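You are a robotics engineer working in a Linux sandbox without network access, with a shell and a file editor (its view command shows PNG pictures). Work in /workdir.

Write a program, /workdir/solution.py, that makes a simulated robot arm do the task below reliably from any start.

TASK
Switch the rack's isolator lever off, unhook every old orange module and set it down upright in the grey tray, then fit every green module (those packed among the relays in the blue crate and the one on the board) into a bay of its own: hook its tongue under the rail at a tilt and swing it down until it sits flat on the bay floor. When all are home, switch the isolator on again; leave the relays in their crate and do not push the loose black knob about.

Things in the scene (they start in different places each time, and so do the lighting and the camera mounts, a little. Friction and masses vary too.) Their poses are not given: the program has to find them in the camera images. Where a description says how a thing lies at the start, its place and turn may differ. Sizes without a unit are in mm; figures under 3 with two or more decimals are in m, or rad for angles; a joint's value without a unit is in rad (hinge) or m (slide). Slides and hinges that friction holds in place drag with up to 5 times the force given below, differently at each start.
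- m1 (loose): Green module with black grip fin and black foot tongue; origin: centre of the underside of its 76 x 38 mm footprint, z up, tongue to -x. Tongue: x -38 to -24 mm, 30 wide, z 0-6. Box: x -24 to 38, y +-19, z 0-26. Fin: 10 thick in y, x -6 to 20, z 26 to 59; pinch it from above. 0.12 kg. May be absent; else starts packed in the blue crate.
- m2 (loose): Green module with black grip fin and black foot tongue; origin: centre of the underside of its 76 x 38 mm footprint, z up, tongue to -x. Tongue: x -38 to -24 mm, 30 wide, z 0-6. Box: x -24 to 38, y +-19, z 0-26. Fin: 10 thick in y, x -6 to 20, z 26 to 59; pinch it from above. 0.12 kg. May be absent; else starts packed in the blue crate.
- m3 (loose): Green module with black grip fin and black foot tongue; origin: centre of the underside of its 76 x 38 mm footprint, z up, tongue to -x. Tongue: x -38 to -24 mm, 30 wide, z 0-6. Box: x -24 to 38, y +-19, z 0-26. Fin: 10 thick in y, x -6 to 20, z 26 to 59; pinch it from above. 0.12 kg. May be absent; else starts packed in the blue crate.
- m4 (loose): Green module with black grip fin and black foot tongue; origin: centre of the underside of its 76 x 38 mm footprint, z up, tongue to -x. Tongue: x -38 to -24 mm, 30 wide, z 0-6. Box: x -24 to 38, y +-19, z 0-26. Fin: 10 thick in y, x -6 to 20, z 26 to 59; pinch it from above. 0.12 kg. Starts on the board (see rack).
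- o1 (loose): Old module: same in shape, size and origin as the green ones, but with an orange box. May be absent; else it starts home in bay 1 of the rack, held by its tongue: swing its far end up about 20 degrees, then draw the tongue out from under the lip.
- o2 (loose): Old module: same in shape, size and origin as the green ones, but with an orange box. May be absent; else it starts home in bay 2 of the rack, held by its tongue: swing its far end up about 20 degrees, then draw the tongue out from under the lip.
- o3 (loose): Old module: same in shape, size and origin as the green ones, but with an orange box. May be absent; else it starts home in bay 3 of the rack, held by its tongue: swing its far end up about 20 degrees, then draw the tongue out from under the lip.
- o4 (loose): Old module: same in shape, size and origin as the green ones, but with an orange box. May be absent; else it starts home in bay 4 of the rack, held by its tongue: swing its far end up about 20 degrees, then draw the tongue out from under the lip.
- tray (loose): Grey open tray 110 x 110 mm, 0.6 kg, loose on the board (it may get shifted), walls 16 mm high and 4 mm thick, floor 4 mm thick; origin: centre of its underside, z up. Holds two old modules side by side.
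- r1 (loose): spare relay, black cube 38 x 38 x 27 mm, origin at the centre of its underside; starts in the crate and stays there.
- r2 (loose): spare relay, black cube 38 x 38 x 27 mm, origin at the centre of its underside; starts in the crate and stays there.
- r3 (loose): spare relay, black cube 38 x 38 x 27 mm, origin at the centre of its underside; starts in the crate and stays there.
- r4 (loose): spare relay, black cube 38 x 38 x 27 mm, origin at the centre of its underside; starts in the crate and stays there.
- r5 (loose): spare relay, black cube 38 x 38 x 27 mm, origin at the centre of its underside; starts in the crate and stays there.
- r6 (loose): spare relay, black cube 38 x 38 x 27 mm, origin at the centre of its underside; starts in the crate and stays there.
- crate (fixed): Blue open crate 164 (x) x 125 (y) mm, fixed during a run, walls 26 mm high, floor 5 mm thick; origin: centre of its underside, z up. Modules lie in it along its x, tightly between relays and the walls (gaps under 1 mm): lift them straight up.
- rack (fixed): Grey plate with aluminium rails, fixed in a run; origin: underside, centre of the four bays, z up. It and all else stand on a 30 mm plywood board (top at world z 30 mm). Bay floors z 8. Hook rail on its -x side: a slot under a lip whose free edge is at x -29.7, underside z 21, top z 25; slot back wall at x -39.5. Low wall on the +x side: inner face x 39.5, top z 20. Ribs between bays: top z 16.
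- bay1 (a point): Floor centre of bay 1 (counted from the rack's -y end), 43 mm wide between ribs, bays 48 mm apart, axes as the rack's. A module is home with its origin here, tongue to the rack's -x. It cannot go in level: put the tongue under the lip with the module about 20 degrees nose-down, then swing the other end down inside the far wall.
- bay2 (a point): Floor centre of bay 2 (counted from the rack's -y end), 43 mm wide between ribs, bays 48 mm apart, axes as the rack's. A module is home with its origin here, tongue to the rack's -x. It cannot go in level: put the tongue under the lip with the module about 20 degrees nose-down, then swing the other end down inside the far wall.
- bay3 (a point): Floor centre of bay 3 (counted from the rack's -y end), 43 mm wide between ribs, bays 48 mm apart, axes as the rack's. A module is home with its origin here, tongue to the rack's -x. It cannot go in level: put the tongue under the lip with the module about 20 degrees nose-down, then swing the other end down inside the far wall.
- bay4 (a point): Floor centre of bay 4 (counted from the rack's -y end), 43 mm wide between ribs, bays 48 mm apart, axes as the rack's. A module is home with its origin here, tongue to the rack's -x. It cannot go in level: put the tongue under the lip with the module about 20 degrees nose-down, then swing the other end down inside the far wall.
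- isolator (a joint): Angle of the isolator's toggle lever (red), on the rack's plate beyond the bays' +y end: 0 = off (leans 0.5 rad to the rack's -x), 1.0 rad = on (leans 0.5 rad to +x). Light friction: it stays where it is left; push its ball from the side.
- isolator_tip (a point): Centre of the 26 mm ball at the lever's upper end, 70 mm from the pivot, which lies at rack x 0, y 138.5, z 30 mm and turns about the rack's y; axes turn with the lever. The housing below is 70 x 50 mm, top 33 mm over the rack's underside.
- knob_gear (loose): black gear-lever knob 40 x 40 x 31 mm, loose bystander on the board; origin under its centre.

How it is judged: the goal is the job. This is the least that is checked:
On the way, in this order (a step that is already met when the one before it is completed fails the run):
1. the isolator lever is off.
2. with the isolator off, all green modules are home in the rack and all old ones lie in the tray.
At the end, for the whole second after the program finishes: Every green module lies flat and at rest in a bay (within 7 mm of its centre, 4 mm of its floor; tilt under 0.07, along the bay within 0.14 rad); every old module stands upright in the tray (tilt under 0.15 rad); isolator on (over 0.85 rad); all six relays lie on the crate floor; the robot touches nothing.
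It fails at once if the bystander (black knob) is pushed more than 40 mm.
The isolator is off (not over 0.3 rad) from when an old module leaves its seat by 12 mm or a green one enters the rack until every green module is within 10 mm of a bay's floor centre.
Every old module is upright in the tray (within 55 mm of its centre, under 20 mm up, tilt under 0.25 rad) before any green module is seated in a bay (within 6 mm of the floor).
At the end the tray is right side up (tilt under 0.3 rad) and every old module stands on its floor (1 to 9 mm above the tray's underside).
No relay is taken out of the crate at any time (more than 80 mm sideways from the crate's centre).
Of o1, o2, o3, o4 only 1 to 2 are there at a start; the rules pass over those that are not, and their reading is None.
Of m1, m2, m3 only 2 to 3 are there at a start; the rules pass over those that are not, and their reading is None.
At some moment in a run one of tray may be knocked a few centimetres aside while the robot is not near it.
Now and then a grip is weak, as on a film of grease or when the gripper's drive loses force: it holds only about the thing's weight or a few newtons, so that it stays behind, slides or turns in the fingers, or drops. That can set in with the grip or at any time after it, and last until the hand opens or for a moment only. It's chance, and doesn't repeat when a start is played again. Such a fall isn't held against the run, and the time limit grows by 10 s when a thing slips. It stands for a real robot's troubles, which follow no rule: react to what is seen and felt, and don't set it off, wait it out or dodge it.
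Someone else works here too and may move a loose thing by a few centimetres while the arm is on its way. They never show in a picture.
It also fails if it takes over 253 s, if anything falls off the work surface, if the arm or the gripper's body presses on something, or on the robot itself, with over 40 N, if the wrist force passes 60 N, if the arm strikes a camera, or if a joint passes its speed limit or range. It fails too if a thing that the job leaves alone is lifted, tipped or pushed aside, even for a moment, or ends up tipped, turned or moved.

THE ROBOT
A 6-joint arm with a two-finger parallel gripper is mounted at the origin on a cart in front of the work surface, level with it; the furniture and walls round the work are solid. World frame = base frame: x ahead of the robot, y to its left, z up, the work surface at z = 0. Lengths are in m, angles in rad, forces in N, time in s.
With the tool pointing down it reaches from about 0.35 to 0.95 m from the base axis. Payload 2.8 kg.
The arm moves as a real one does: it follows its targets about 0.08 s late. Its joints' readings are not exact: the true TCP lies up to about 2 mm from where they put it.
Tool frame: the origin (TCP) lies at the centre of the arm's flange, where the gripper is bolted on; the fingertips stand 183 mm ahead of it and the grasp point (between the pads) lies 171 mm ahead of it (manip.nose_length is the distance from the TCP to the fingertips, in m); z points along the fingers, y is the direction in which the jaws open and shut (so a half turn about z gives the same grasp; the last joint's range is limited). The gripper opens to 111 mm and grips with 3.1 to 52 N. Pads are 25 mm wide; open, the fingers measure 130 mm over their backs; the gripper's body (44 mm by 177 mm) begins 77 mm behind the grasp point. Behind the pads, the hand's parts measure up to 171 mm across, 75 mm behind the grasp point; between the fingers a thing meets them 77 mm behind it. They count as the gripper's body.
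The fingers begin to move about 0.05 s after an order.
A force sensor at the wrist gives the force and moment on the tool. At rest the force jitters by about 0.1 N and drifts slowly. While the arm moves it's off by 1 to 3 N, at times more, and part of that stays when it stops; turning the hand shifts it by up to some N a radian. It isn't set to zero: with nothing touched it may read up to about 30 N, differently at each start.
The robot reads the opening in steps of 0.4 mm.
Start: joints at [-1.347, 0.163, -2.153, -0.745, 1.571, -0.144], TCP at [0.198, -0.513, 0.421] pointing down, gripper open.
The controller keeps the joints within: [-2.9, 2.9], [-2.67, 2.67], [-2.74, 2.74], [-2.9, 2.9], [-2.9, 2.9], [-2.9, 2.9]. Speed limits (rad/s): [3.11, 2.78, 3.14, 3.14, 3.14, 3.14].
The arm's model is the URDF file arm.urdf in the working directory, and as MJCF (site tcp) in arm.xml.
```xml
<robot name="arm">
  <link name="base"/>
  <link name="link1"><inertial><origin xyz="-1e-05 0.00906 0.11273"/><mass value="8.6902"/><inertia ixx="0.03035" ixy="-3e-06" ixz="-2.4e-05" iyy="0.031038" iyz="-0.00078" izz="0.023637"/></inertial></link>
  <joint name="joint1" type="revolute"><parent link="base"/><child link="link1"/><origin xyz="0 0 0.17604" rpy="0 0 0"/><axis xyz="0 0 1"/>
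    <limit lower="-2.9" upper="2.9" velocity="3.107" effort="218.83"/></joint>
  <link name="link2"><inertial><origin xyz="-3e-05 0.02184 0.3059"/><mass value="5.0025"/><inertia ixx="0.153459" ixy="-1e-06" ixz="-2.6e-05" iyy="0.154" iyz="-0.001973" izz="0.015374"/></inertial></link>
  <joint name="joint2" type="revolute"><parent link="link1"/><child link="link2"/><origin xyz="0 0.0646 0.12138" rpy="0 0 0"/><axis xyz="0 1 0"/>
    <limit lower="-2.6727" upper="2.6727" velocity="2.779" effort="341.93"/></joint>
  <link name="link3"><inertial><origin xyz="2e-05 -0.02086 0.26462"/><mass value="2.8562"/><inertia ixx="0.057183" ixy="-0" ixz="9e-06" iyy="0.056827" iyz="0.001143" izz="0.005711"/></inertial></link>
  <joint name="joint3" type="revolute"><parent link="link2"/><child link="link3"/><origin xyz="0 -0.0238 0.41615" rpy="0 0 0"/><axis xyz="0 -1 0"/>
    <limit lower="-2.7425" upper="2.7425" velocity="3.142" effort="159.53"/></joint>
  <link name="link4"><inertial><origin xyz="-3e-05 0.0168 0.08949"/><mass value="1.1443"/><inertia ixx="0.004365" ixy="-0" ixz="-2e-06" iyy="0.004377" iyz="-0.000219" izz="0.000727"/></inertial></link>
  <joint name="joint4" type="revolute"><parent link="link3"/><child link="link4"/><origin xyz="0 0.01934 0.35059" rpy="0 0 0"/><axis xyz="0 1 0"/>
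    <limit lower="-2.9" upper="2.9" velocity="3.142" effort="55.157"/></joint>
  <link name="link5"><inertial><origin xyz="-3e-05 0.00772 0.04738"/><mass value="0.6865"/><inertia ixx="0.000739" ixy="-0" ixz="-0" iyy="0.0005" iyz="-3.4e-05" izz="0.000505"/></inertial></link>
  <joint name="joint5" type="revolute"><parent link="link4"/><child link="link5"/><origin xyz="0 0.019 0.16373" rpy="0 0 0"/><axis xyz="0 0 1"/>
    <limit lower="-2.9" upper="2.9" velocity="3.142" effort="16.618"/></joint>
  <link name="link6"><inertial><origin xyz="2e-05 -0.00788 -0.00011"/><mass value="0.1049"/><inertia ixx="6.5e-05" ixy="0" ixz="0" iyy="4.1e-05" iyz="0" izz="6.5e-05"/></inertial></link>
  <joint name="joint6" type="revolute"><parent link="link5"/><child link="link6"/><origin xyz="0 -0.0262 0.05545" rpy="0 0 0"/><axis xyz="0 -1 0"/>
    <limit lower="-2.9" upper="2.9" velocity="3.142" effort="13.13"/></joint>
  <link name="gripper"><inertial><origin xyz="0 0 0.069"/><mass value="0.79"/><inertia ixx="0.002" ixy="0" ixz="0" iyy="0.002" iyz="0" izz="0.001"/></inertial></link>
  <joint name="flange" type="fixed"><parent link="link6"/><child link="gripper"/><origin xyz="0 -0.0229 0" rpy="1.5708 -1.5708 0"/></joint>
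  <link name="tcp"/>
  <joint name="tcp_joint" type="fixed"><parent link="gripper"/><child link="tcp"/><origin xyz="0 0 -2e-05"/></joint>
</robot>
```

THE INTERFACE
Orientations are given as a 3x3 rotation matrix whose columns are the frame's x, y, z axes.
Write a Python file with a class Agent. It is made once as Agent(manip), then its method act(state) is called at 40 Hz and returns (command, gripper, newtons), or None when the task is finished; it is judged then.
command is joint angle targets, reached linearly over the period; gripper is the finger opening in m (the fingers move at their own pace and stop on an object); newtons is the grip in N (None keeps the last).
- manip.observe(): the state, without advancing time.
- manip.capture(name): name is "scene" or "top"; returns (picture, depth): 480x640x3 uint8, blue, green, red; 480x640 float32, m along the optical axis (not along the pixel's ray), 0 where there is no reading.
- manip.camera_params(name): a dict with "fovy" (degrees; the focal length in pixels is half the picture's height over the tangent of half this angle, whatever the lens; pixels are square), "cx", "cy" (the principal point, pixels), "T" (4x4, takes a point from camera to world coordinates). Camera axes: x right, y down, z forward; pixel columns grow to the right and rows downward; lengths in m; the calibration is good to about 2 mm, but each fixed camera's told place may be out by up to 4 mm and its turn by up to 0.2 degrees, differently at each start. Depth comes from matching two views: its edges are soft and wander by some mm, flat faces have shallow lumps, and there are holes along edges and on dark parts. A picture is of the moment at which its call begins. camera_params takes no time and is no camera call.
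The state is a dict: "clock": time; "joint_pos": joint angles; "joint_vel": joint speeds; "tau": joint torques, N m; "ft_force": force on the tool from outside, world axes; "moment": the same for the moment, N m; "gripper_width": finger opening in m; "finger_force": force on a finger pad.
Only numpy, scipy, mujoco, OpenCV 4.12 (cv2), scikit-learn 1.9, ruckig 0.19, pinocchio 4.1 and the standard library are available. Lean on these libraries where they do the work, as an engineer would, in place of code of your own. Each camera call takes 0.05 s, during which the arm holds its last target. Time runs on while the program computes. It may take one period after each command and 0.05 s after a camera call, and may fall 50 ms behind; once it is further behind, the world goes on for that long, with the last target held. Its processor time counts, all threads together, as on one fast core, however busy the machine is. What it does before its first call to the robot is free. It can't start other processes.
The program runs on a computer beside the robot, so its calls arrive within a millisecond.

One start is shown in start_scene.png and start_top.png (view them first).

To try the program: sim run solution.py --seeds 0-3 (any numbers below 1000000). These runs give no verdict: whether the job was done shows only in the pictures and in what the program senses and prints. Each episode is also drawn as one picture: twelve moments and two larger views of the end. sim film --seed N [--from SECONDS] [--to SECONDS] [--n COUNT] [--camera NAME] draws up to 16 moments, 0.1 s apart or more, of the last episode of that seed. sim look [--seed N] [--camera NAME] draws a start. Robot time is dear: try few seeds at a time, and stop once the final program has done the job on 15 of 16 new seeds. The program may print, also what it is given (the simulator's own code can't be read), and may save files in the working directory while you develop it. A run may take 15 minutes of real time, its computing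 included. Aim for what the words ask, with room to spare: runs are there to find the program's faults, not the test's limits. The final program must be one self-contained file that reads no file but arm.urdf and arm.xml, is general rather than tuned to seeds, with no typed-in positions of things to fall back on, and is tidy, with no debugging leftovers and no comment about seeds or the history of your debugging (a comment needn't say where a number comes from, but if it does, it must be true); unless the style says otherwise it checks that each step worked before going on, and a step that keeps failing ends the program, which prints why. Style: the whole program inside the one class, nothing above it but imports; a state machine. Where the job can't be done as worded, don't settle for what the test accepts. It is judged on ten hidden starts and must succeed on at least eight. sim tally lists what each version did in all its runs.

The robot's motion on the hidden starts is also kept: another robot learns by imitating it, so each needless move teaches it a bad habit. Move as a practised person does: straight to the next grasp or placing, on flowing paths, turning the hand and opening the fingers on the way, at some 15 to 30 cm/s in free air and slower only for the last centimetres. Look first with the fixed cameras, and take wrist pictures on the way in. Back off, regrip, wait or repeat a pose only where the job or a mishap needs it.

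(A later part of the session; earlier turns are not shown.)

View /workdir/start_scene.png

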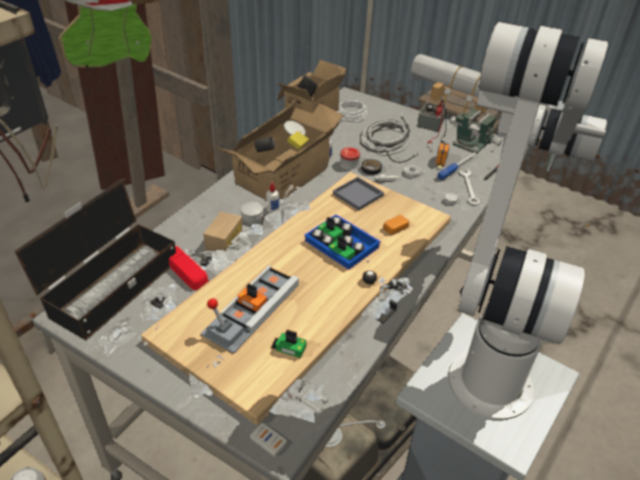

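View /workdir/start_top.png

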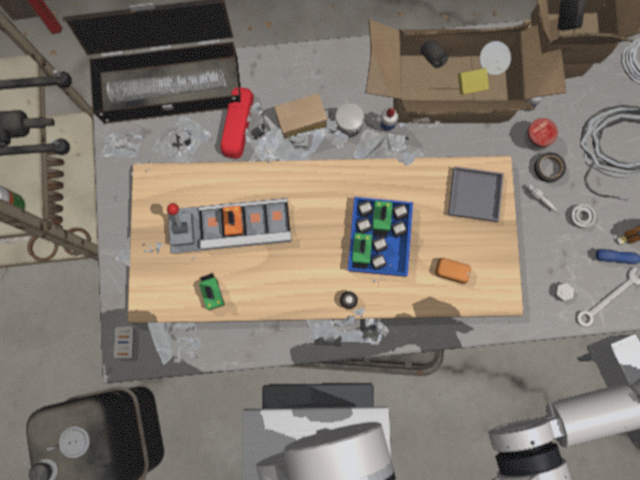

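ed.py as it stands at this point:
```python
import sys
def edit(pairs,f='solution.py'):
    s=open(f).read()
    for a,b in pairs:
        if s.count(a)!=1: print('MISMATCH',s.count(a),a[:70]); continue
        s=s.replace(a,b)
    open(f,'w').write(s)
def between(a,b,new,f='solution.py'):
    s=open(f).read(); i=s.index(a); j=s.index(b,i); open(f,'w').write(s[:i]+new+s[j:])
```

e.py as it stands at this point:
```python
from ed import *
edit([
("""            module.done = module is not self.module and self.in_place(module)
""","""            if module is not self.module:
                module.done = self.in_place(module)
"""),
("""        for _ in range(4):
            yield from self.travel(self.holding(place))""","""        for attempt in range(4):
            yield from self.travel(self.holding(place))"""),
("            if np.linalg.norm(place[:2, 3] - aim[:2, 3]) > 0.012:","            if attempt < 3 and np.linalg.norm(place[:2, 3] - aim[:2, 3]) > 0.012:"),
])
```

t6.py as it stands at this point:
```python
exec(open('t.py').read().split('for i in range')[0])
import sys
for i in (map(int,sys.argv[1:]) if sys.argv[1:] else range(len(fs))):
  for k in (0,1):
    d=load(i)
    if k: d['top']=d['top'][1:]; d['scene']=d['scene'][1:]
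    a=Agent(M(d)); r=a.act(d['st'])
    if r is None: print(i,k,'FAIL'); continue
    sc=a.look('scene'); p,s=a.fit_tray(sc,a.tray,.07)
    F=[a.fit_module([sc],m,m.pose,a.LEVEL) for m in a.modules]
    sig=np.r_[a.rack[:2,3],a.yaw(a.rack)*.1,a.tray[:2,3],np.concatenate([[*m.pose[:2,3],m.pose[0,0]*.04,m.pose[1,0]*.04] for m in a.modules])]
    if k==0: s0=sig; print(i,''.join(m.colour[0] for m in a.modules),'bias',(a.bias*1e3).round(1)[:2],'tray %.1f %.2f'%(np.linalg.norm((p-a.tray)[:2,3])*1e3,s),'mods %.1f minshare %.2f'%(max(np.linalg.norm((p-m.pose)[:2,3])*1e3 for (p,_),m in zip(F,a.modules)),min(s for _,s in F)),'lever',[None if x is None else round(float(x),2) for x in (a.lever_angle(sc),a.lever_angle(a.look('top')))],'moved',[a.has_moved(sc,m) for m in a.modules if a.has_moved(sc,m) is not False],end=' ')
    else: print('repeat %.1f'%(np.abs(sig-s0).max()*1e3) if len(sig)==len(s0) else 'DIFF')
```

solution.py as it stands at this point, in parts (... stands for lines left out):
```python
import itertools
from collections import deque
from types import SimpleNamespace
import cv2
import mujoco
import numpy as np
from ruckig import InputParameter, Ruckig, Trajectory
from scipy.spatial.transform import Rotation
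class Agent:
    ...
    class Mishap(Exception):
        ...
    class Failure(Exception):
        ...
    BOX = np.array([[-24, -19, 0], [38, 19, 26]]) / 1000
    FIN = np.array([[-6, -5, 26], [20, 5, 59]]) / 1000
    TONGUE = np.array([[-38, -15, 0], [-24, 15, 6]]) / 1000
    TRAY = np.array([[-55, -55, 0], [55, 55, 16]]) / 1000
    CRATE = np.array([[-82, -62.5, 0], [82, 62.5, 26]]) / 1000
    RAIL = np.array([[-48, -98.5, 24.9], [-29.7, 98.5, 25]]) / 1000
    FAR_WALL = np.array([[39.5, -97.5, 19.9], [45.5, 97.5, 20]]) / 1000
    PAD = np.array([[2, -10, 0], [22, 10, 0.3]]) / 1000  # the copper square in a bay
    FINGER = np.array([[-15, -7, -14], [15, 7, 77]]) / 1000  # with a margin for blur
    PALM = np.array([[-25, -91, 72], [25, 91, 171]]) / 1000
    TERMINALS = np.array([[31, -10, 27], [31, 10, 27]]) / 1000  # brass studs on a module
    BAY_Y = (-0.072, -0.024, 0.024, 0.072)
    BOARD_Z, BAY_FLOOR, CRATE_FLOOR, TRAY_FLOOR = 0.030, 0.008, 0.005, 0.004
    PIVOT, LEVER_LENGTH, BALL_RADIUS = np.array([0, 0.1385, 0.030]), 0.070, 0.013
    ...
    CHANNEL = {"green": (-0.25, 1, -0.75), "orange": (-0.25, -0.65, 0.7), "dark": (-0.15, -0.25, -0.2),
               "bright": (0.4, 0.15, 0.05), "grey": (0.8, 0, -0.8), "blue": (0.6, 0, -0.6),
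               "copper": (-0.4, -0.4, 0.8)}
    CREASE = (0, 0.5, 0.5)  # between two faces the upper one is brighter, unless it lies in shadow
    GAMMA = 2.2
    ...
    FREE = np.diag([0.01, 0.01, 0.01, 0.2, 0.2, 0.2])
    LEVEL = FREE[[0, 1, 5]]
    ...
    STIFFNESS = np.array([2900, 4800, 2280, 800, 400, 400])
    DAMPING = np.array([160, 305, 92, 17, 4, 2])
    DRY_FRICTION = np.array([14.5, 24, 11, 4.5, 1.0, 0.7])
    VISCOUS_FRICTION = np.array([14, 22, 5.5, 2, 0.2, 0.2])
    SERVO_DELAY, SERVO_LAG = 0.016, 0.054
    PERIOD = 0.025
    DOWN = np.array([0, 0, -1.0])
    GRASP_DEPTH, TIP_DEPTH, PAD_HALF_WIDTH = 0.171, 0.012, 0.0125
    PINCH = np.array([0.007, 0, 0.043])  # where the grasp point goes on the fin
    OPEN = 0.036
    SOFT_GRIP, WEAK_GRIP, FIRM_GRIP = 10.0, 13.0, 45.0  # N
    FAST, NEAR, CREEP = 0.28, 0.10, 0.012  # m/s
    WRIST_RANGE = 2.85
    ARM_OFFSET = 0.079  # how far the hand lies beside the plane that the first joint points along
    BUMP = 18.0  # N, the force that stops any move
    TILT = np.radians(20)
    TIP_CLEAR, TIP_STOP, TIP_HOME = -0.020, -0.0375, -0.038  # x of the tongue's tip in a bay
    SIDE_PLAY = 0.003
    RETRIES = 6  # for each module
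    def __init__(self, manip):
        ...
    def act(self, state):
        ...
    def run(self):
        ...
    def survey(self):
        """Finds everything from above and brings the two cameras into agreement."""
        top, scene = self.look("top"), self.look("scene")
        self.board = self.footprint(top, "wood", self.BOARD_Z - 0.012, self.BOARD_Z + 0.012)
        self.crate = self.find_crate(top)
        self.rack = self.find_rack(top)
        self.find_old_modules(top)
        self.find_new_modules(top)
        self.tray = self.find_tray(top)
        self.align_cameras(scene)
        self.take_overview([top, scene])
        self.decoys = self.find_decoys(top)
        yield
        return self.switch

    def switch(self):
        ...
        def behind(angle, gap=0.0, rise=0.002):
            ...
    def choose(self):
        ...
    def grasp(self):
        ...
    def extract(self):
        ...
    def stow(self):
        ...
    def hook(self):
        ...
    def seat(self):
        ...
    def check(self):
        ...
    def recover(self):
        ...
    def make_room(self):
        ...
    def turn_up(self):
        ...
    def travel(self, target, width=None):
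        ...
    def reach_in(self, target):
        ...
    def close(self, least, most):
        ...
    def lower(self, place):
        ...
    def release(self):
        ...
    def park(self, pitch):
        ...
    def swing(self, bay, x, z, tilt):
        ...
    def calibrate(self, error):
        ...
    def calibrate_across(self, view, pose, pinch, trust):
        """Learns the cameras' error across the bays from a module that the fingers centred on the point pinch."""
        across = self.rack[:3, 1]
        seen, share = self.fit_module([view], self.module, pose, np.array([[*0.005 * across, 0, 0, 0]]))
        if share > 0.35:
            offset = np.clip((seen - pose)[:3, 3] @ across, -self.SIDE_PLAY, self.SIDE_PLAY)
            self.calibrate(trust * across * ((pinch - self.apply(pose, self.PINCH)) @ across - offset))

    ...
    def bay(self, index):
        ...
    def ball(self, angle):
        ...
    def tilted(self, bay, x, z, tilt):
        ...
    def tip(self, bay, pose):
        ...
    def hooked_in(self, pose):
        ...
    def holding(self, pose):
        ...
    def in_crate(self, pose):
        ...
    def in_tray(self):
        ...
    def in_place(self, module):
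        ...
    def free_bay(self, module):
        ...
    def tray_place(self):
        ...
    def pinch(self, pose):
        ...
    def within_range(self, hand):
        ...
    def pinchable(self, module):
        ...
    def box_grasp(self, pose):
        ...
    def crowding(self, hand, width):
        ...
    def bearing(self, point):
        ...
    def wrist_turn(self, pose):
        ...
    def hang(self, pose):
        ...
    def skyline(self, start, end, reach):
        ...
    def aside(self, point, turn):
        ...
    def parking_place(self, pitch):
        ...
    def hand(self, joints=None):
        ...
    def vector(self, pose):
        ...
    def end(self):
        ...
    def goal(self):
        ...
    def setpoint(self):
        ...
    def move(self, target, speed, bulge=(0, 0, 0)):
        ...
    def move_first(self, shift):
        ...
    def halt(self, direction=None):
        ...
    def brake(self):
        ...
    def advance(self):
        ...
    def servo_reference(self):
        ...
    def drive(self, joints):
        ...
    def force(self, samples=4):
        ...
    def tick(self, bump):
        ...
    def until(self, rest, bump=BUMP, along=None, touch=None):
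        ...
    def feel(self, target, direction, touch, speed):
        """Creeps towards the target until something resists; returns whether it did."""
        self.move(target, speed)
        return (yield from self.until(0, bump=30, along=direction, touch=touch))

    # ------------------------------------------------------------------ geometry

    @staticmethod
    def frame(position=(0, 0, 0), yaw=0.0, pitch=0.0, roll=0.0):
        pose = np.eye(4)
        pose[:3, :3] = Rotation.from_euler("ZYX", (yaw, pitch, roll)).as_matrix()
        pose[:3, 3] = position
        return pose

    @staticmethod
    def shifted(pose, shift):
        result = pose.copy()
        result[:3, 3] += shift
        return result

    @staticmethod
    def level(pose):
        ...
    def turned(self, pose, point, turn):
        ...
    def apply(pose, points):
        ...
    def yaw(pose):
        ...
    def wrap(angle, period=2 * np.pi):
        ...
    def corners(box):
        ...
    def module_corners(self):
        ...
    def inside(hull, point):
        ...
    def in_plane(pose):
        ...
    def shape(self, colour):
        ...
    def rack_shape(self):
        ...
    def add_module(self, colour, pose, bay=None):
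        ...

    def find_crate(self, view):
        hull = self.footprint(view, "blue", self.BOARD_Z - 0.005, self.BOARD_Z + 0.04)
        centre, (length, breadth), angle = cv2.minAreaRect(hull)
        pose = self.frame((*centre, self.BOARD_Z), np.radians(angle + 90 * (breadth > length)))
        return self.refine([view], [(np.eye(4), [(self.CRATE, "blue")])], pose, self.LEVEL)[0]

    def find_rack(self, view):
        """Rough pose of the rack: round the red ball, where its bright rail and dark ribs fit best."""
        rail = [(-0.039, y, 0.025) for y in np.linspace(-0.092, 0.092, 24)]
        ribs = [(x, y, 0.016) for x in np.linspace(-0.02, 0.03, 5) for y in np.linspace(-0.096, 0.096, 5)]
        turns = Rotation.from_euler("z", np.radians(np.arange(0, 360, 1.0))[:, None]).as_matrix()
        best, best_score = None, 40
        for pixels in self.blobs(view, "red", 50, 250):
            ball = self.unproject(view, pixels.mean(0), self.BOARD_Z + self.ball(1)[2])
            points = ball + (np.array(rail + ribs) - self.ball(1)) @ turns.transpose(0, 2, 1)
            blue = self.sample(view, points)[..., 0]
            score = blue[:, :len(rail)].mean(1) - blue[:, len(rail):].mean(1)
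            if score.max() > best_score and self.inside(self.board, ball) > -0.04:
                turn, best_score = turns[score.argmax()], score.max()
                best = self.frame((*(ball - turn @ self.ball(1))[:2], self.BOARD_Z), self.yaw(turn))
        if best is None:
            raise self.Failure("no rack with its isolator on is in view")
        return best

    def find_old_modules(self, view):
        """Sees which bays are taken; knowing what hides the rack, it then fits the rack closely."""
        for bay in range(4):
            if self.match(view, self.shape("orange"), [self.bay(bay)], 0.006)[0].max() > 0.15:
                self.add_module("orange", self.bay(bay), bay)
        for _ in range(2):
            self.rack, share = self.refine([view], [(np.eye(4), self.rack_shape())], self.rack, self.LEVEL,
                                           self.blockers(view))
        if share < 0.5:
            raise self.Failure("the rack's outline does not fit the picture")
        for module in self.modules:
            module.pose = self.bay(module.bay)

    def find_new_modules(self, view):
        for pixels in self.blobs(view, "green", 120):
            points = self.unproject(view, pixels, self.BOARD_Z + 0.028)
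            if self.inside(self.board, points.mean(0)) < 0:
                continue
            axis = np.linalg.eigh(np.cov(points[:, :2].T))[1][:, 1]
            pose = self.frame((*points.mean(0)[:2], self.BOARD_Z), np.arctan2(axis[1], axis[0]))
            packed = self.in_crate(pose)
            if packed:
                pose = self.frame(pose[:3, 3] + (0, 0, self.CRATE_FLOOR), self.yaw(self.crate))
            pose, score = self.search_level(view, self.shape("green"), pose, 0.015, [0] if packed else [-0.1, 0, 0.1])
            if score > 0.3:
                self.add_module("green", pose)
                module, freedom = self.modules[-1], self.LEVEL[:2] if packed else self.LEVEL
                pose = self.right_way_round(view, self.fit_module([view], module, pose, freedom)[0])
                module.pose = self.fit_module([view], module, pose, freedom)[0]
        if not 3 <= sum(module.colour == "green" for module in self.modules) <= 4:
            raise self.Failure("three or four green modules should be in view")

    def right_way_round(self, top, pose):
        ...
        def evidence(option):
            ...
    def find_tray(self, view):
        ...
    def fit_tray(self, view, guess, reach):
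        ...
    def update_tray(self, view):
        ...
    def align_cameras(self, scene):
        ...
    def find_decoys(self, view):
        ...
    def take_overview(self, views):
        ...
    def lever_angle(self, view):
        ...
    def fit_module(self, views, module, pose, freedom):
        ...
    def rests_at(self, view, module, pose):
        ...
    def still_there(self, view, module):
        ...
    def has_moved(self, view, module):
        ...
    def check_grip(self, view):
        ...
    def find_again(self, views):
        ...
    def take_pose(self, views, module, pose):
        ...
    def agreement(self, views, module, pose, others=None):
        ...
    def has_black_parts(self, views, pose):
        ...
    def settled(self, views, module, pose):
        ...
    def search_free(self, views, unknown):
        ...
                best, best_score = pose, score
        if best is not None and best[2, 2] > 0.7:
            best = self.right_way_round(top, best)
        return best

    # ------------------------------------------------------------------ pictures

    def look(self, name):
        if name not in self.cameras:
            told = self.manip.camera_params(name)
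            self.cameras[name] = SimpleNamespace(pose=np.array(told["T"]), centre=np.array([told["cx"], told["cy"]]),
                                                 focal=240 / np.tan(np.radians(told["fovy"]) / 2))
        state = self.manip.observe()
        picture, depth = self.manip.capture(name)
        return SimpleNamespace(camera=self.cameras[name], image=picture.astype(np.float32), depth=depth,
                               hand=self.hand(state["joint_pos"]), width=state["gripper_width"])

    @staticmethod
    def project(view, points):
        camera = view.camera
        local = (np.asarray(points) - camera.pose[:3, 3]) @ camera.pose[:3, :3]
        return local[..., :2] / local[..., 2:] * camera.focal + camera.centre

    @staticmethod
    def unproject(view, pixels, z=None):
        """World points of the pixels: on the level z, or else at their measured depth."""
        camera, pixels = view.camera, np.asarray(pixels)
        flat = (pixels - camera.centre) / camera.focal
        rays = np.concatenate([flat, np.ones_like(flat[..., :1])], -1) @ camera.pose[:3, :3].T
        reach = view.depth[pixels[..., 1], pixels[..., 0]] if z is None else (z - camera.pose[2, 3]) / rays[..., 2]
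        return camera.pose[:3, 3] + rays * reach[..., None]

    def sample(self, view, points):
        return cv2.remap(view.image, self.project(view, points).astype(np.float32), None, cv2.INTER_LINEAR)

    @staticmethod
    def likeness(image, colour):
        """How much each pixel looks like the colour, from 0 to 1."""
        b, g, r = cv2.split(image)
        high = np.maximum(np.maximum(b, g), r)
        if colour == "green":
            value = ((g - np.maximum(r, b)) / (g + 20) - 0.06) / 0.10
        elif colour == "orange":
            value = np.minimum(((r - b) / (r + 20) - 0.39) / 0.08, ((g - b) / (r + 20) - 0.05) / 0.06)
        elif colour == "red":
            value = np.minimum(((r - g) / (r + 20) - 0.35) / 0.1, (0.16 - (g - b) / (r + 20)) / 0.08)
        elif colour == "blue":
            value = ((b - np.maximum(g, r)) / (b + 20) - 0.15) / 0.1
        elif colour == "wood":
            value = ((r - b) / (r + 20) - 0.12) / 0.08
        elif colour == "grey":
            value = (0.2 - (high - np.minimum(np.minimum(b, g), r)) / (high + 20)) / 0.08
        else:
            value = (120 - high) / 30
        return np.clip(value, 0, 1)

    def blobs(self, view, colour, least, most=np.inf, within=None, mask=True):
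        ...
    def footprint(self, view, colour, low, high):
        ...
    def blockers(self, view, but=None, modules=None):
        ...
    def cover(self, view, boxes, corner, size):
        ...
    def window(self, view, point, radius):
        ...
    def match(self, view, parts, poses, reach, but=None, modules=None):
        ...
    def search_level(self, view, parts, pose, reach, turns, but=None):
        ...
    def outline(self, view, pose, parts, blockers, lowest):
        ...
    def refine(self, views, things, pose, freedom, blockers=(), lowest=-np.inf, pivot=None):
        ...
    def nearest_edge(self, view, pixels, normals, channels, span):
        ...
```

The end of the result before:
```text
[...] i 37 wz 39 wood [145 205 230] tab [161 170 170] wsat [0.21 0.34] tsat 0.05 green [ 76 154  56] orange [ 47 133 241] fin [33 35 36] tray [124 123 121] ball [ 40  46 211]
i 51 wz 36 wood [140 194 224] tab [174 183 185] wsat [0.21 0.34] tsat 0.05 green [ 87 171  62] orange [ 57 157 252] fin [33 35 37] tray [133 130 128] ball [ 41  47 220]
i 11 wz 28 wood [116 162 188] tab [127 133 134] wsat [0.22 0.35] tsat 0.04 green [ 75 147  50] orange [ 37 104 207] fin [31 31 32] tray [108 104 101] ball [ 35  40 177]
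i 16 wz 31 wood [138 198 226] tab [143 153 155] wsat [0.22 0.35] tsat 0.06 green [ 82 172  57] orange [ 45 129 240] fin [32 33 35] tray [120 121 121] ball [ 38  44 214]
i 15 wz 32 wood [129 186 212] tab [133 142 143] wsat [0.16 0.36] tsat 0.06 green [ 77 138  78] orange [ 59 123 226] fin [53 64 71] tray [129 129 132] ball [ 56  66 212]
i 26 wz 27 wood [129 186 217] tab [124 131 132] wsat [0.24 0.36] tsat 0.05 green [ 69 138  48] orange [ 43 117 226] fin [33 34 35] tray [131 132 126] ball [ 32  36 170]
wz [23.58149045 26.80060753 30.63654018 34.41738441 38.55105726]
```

```bash
cd /workdir && cp solution.py v14.py && cat > e.py <<'E'
from ed import *
between('    def look(self, name):','    @staticmethod\n    def project','''    def look(self, name):
        state = self.manip.observe()
        picture, depth = self.manip.capture(name)
        if name not in self.cameras:
            self.cameras[name] = self.set_up_camera(name, picture, depth)
        camera = self.cameras[name]
        return SimpleNamespace(camera=camera, image=picture * camera.balance, depth=depth * camera.depth_scale,
                               hand=self.hand(state["joint_pos"]), width=state["gripper_width"])

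    def set_up_camera(self, name, picture, depth):
        """Takes the white balance from what is nearly grey, and the depth's scale from the board's known height."""
        told = self.manip.camera_params(name)
        camera = SimpleNamespace(pose=np.array(told["T"]), centre=np.array([told["cx"], told["cy"]]),
                                 focal=240 / np.tan(np.radians(told["fovy"]) / 2))
        pixels = 4 * np.argwhere(depth[::4, ::4] > 0)[:, ::-1]
        colours = picture[pixels[:, 1], pixels[:, 0]].astype(np.float32)
        heights = self.unproject(SimpleNamespace(camera=camera, depth=depth), pixels)[:, 2]
        bench = np.abs(heights - self.BOARD_Z / 2) < 0.035
        grey = np.median(colours[bench & (np.ptp(colours, axis=1) < 0.14 * colours.max(1))], axis=0)
        camera.balance = grey.mean() / grey
        wood = self.likeness(colours[None] * camera.balance, "wood")[0] > 0.9
        camera.depth_scale = float((camera.pose[2, 3] - self.BOARD_Z)
                                   / (camera.pose[2, 3] - np.median(heights[bench & wood])))
        return camera

''')
edit([
("((r - b) / (r + 20) - 0.39) / 0.08","((r - b) / (r + 20) - 0.36) / 0.08"),
("((r - b) / (r + 20) - 0.12) / 0.08","((r - b) / (r + 20) - 0.08) / 0.06"),
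("(0.2 - (high - np.minimum(np.minimum(b, g), r)) / (high + 20)) / 0.08","(0.16 - (high - np.minimum(np.minimum(b, g), r)) / (high + 20)) / 0.07"),
("((r - g) / (r + 20) - 0.35) / 0.1","((r - g) / (r + 20) - 0.30) / 0.1"),
])
between('    def find_rack(','    def find_old_modules','''    def find_rack(self, view):
        """Rough pose of the rack: round the red ball, where its bright rail and dark ribs fit best."""
        rail = [(-0.039, y, 0.025) for y in np.linspace(-0.092, 0.092, 24)]
        ribs = [(x, y, 0.016) for x in np.linspace(-0.02, 0.03, 5) for y in np.linspace(-0.096, 0.096, 5)]
        turns = Rotation.from_euler("z", np.radians(np.arange(0, 360, 1.0))[:, None]).as_matrix()
        spokes = (np.array(rail + ribs) - self.ball(1)) @ turns.transpose(0, 2, 1)
        best, best_score = None, 25
        for pixels in self.blobs(view, "red", 20, 250):
            seen = self.unproject(view, pixels.mean(0), self.BOARD_Z + self.ball(1)[2])
            if self.inside(self.board, seen) < -0.04:
                continue
            for ball in seen + list(itertools.product((-0.003, 0, 0.003), (-0.003, 0, 0.003), (0,))):
                blue = self.sample(view, ball + spokes)[..., 0]
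                score = blue[:, :len(rail)].mean(1) - blue[:, len(rail):].mean(1)
                if score.max() > best_score:
                    turn, best_score = turns[score.argmax()], score.max()
                    best = self.frame((*(ball - turn @ self.ball(1))[:2], self.BOARD_Z), self.yaw(turn))
        if best is None:
            raise self.Failure("no rack with its isolator on is in view")
        return best

''')
E
python e.py; cat > t6.py <<'E'
exec(open('t.py').read().split('for i in range')[0])
import sys,collections,itertools
Q=collections.defaultdict(list); cur=[0]
def q(k,x): Q[k].append((round(float(x),2),cur[0]))
class A(Agent):
    def match(s,*a):
        r=super().match(*a)
        if sys._getframe(1).f_code.co_name=='find_old_modules': q('old yes' if r[0].max()>.15 else 'old no',r[0].max())
        return r
    def refine(s,*a):
        r=super().refine(*a); n=sys._getframe(1).f_code.co_name
        if n=='fit_module': n=sys._getframe(2).f_code.co_name
        if n!='fit_tray': q('share '+n,r[1]); q('shift '+n,np.linalg.norm((r[0]-a[2])[:2,3])*1e3)
        return r
    def search_level(s,*a):
        r=super().search_level(*a); n=sys._getframe(1).f_code.co_name
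        if n!='fit_tray': q('search '+n,r[1])
        return r
    def fit_tray(s,*a):
        r=super().fit_tray(*a); q('tray '+sys._getframe(1).f_code.co_name+('' if np.linalg.norm((r[0]-s.rack)[:2,3])>.1 else ' rack'),r[1]); return r
    def right_way_round(s,top,pose):
        def ev(o):
            b,g,r=s.sample(top,s.apply(o,s.TERMINALS)[None])[0].T; t=s.sample(top,s.apply(o,[(-.034,y,.006) for y in(-.008,0,.008)])[None])
            return np.max((np.minimum(r,g)-b)/(np.maximum(r,g)+20))+.15*s.likeness(t,'dark').mean()
        q('end margin',abs(ev(pose)-ev(s.turned(pose,s.BOX.mean(0),np.pi*pose[:3,2])))); return super().right_way_round(top,pose)
for i in range(int(sys.argv[1]),len(fs)):
  cur[0]=i; sig=[]
  for k in (0,1):
    d=load(i)
    if k: d['top']=d['top'][1:]; d['scene']=d['scene'][1:]
    a=A(M(d)); t=time.process_time(); r=a.act(d['st']); q('cpu',time.process_time()-t)
    if r is None: print(i,k,'FAIL'); continue
    sc=a.look('scene'); top=a.look('top'); p,s=a.fit_tray(sc,a.tray,.07); q('tray err',np.linalg.norm((p-a.tray)[:2,3])*1e3)
    for m in a.modules:
        p,s=a.fit_module([sc],m,m.pose,a.LEVEL); q('orange like' if m.colour=='orange' else 'green like',min(a.likeness(a.sample(v,a.apply(m.pose,[(-.015,y,.026) for y in(-.008,0,.008)])[None]),m.colour).mean() for v in (top,)))
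        if m.colour=='green' and a.in_crate(m.pose): q('crate dir',m.pose[0,0])
    for v,n in((sc,'sc'),(top,'top')): q('lever '+n,a.lever_angle(v) or -9); q('scale '+n,v.camera.depth_scale*100)
    q('board',cv2.contourArea(a.board)*100); q('decoy px',a.decoys.sum())
    ball=a.project(top,a.apply(a.rack,a.ball(1))); q('ball px',max([len(b) for b in a.blobs(top,'red',5) if np.linalg.norm(b.mean(0)-ball)<6]))
    rail=[(-0.039,y,0.025) for y in np.linspace(-0.092,0.092,24)]; ribs=[(x,y,0.016) for x in np.linspace(-0.02,0.03,5) for y in np.linspace(-0.096,0.096,5)]
    q('rail',a.sample(top,a.apply(a.rack,rail)[None])[...,0].mean()-a.sample(top,a.apply(a.rack,ribs)[None])[...,0].mean())
    sig.append(np.r_[a.rack[:2,3],a.yaw(a.rack)*.1,a.tray[:2,3],np.concatenate([[*m.pose[:2,3],m.pose[0,0]*.04,m.pose[1,0]*.04] for m in sorted(a.modules,key=lambda m:m.pose[1,3]+.37*m.pose[0,3])])])
  if len(sig)==2: q('repeat',np.abs(sig[0]-sig[1]).max()*1e3 if len(sig[0])==len(sig[1]) else 999)
for k,v in sorted(Q.items()): v.sort(); print('%-26s'%k,v[:3],'med',v[len(v)//2][0],v[-3:])
E
python t6.py 0
```

```text
ball px                    [(57.0, 14), (58.0, 14), (75.0, 54)] med 91.0 [(101.0, 35), (102.0, 0), (103.0, 35)]
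board                      [(30.76, 4), (30.78, 4), (30.78, 25)] med 31.0 [(38.7, 28), (39.17, 28), (40.28, 11)]
cpu                        [(0.3, 16), (0.31, 0), (0.32, 33)] med 0.36 [(0.39, 12), (0.39, 48), (0.4, 17)]
crate dir                  [(0.98, 2), (0.98, 2), (0.98, 2)] med 0.99 [(1.0, 54), (1.0, 54), (1.0, 54)]
decoy px                   [(727.0, 35), (762.0, 35), (809.0, 39)] med 1535.0 [(1868.0, 23), (1872.0, 10), (1917.0, 23)]
end margin                 [(0.24, 8), (0.24, 12), (0.24, 12)] med 0.46 [(0.66, 47), (0.66, 47), (0.67, 46)]
green like                 [(1.0, 0), (1.0, 0), (1.0, 0)] med 1.0 [(1.0, 55), (1.0, 55), (1.0, 55)]
lever sc                   [(0.89, 35), (0.91, 22), (0.91, 35)] med 1.0 [(1.07, 15), (1.07, 33), (1.07, 55)]
lever top                  [(0.85, 7), (0.87, 3), (0.88, 7)] med 0.93 [(1.01, 14), (1.01, 53), (1.03, 32)]
old no                     [(-0.52, 22), (-0.52, 22), (-0.51, 18)] med -0.44 [(-0.32, 54), (-0.31, 40), (-0.3, 40)]
old yes                    [(0.42, 54), (0.45, 54), (0.47, 13)] med 0.54 [(0.63, 19), (0.67, 19), (0.68, 19)]
orange like                [(1.0, 0), (1.0, 0), (1.0, 1)] med 1.0 [(1.0, 55), (1.0, 55), (1.0, 55)]
rail                       [(98.87, 30), (99.51, 30), (105.71, 6)] med 136.57 [(159.83, 43), (159.93, 1), (160.35, 43)]
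repeat                     [(0.1, 43), (0.11, 55), (0.13, 11)] med 0.24 [(0.5, 41), (0.65, 27), (1.22, 5)]
scale sc                   [(99.38, 30), (99.38, 30), (99.52, 0)] med 100.04 [(100.7, 45), (100.73, 37), (100.74, 37)]
scale top                  [(99.34, 35), (99.34, 35), (99.42, 48)] med 99.93 [(100.83, 20), (100.93, 18), (100.94, 18)]
search align_cameras       [(0.25, 10), (0.25, 10), (0.27, 7)] med 0.42 [(0.6, 19), (0.6, 46), (0.61, 19)]
search find_new_modules    [(0.42, 52), (0.44, 52), (0.45, 24)] med 0.56 [(0.7, 5), (0.7, 36), (0.71, 36)]
share <module>             [(0.74, 47), (0.74, 47), (0.76, 21)] med 0.95 [(1.0, 52), (1.0, 54), (1.0, 54)]
share align_cameras        [(0.81, 47), (0.82, 47), (0.87, 20)] med 0.94 [(0.97, 52), (0.97, 52), (0.97, 55)]
share find_crate           [(0.42, 35), (0.43, 28), (0.43, 29)] med 0.72 [(1.0, 19), (1.0, 30), (1.0, 30)]
share find_new_modules     [(0.69, 26), (0.71, 15), (0.71, 26)] med 0.94 [(1.0, 49), (1.0, 49), (1.0, 49)]
share find_old_modules     [(0.87, 15), (0.88, 15), (0.89, 15)] med 1.0 [(1.0, 55), (1.0, 55), (1.0, 55)]
shift <module>             [(0.02, 19), (0.04, 19), (0.05, 3)] med 0.51 [(1.61, 16), (1.64, 16), (1.64, 16)]
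shift align_cameras        [(2.9, 30), (3.0, 30), (3.27, 28)] med 6.49 [(11.14, 45), (11.46, 45), (11.58, 48)]
shift find_crate           [(0.09, 52), (0.1, 28), (0.12, 25)] med 0.58 [(1.61, 46), (1.62, 21), (1.69, 21)]
shift find_new_modules     [(0.0, 2), (0.0, 3), (0.0, 3)] med 0.24 [(3.47, 19), (3.51, 22), (3.62, 44)]
shift find_old_modules     [(0.0, 1), (0.0, 2), (0.0, 3)] med 0.19 [(3.94, 52), (4.03, 52), (4.22, 32)]
tray <module>              [(0.6, 16), (0.6, 16), (0.61, 10)] med 0.8 [(0.86, 28), (0.86, 36), (0.87, 36)]
tray err                   [(0.15, 36), (0.21, 44), (0.23, 44)] med 1.35 [(3.01, 15), (3.7, 16), (3.76, 16)]
tray find_tray             [(0.0, 6), (0.0, 6), (0.0, 9)] med 0.9 [(0.94, 36), (0.94, 48), (0.95, 36)]
tray find_tray rack        [(0.0, 0), (0.0, 0), (0.0, 2)] med 0.0 [(0.0, 52), (0.0, 53), (0.0, 53)]
```

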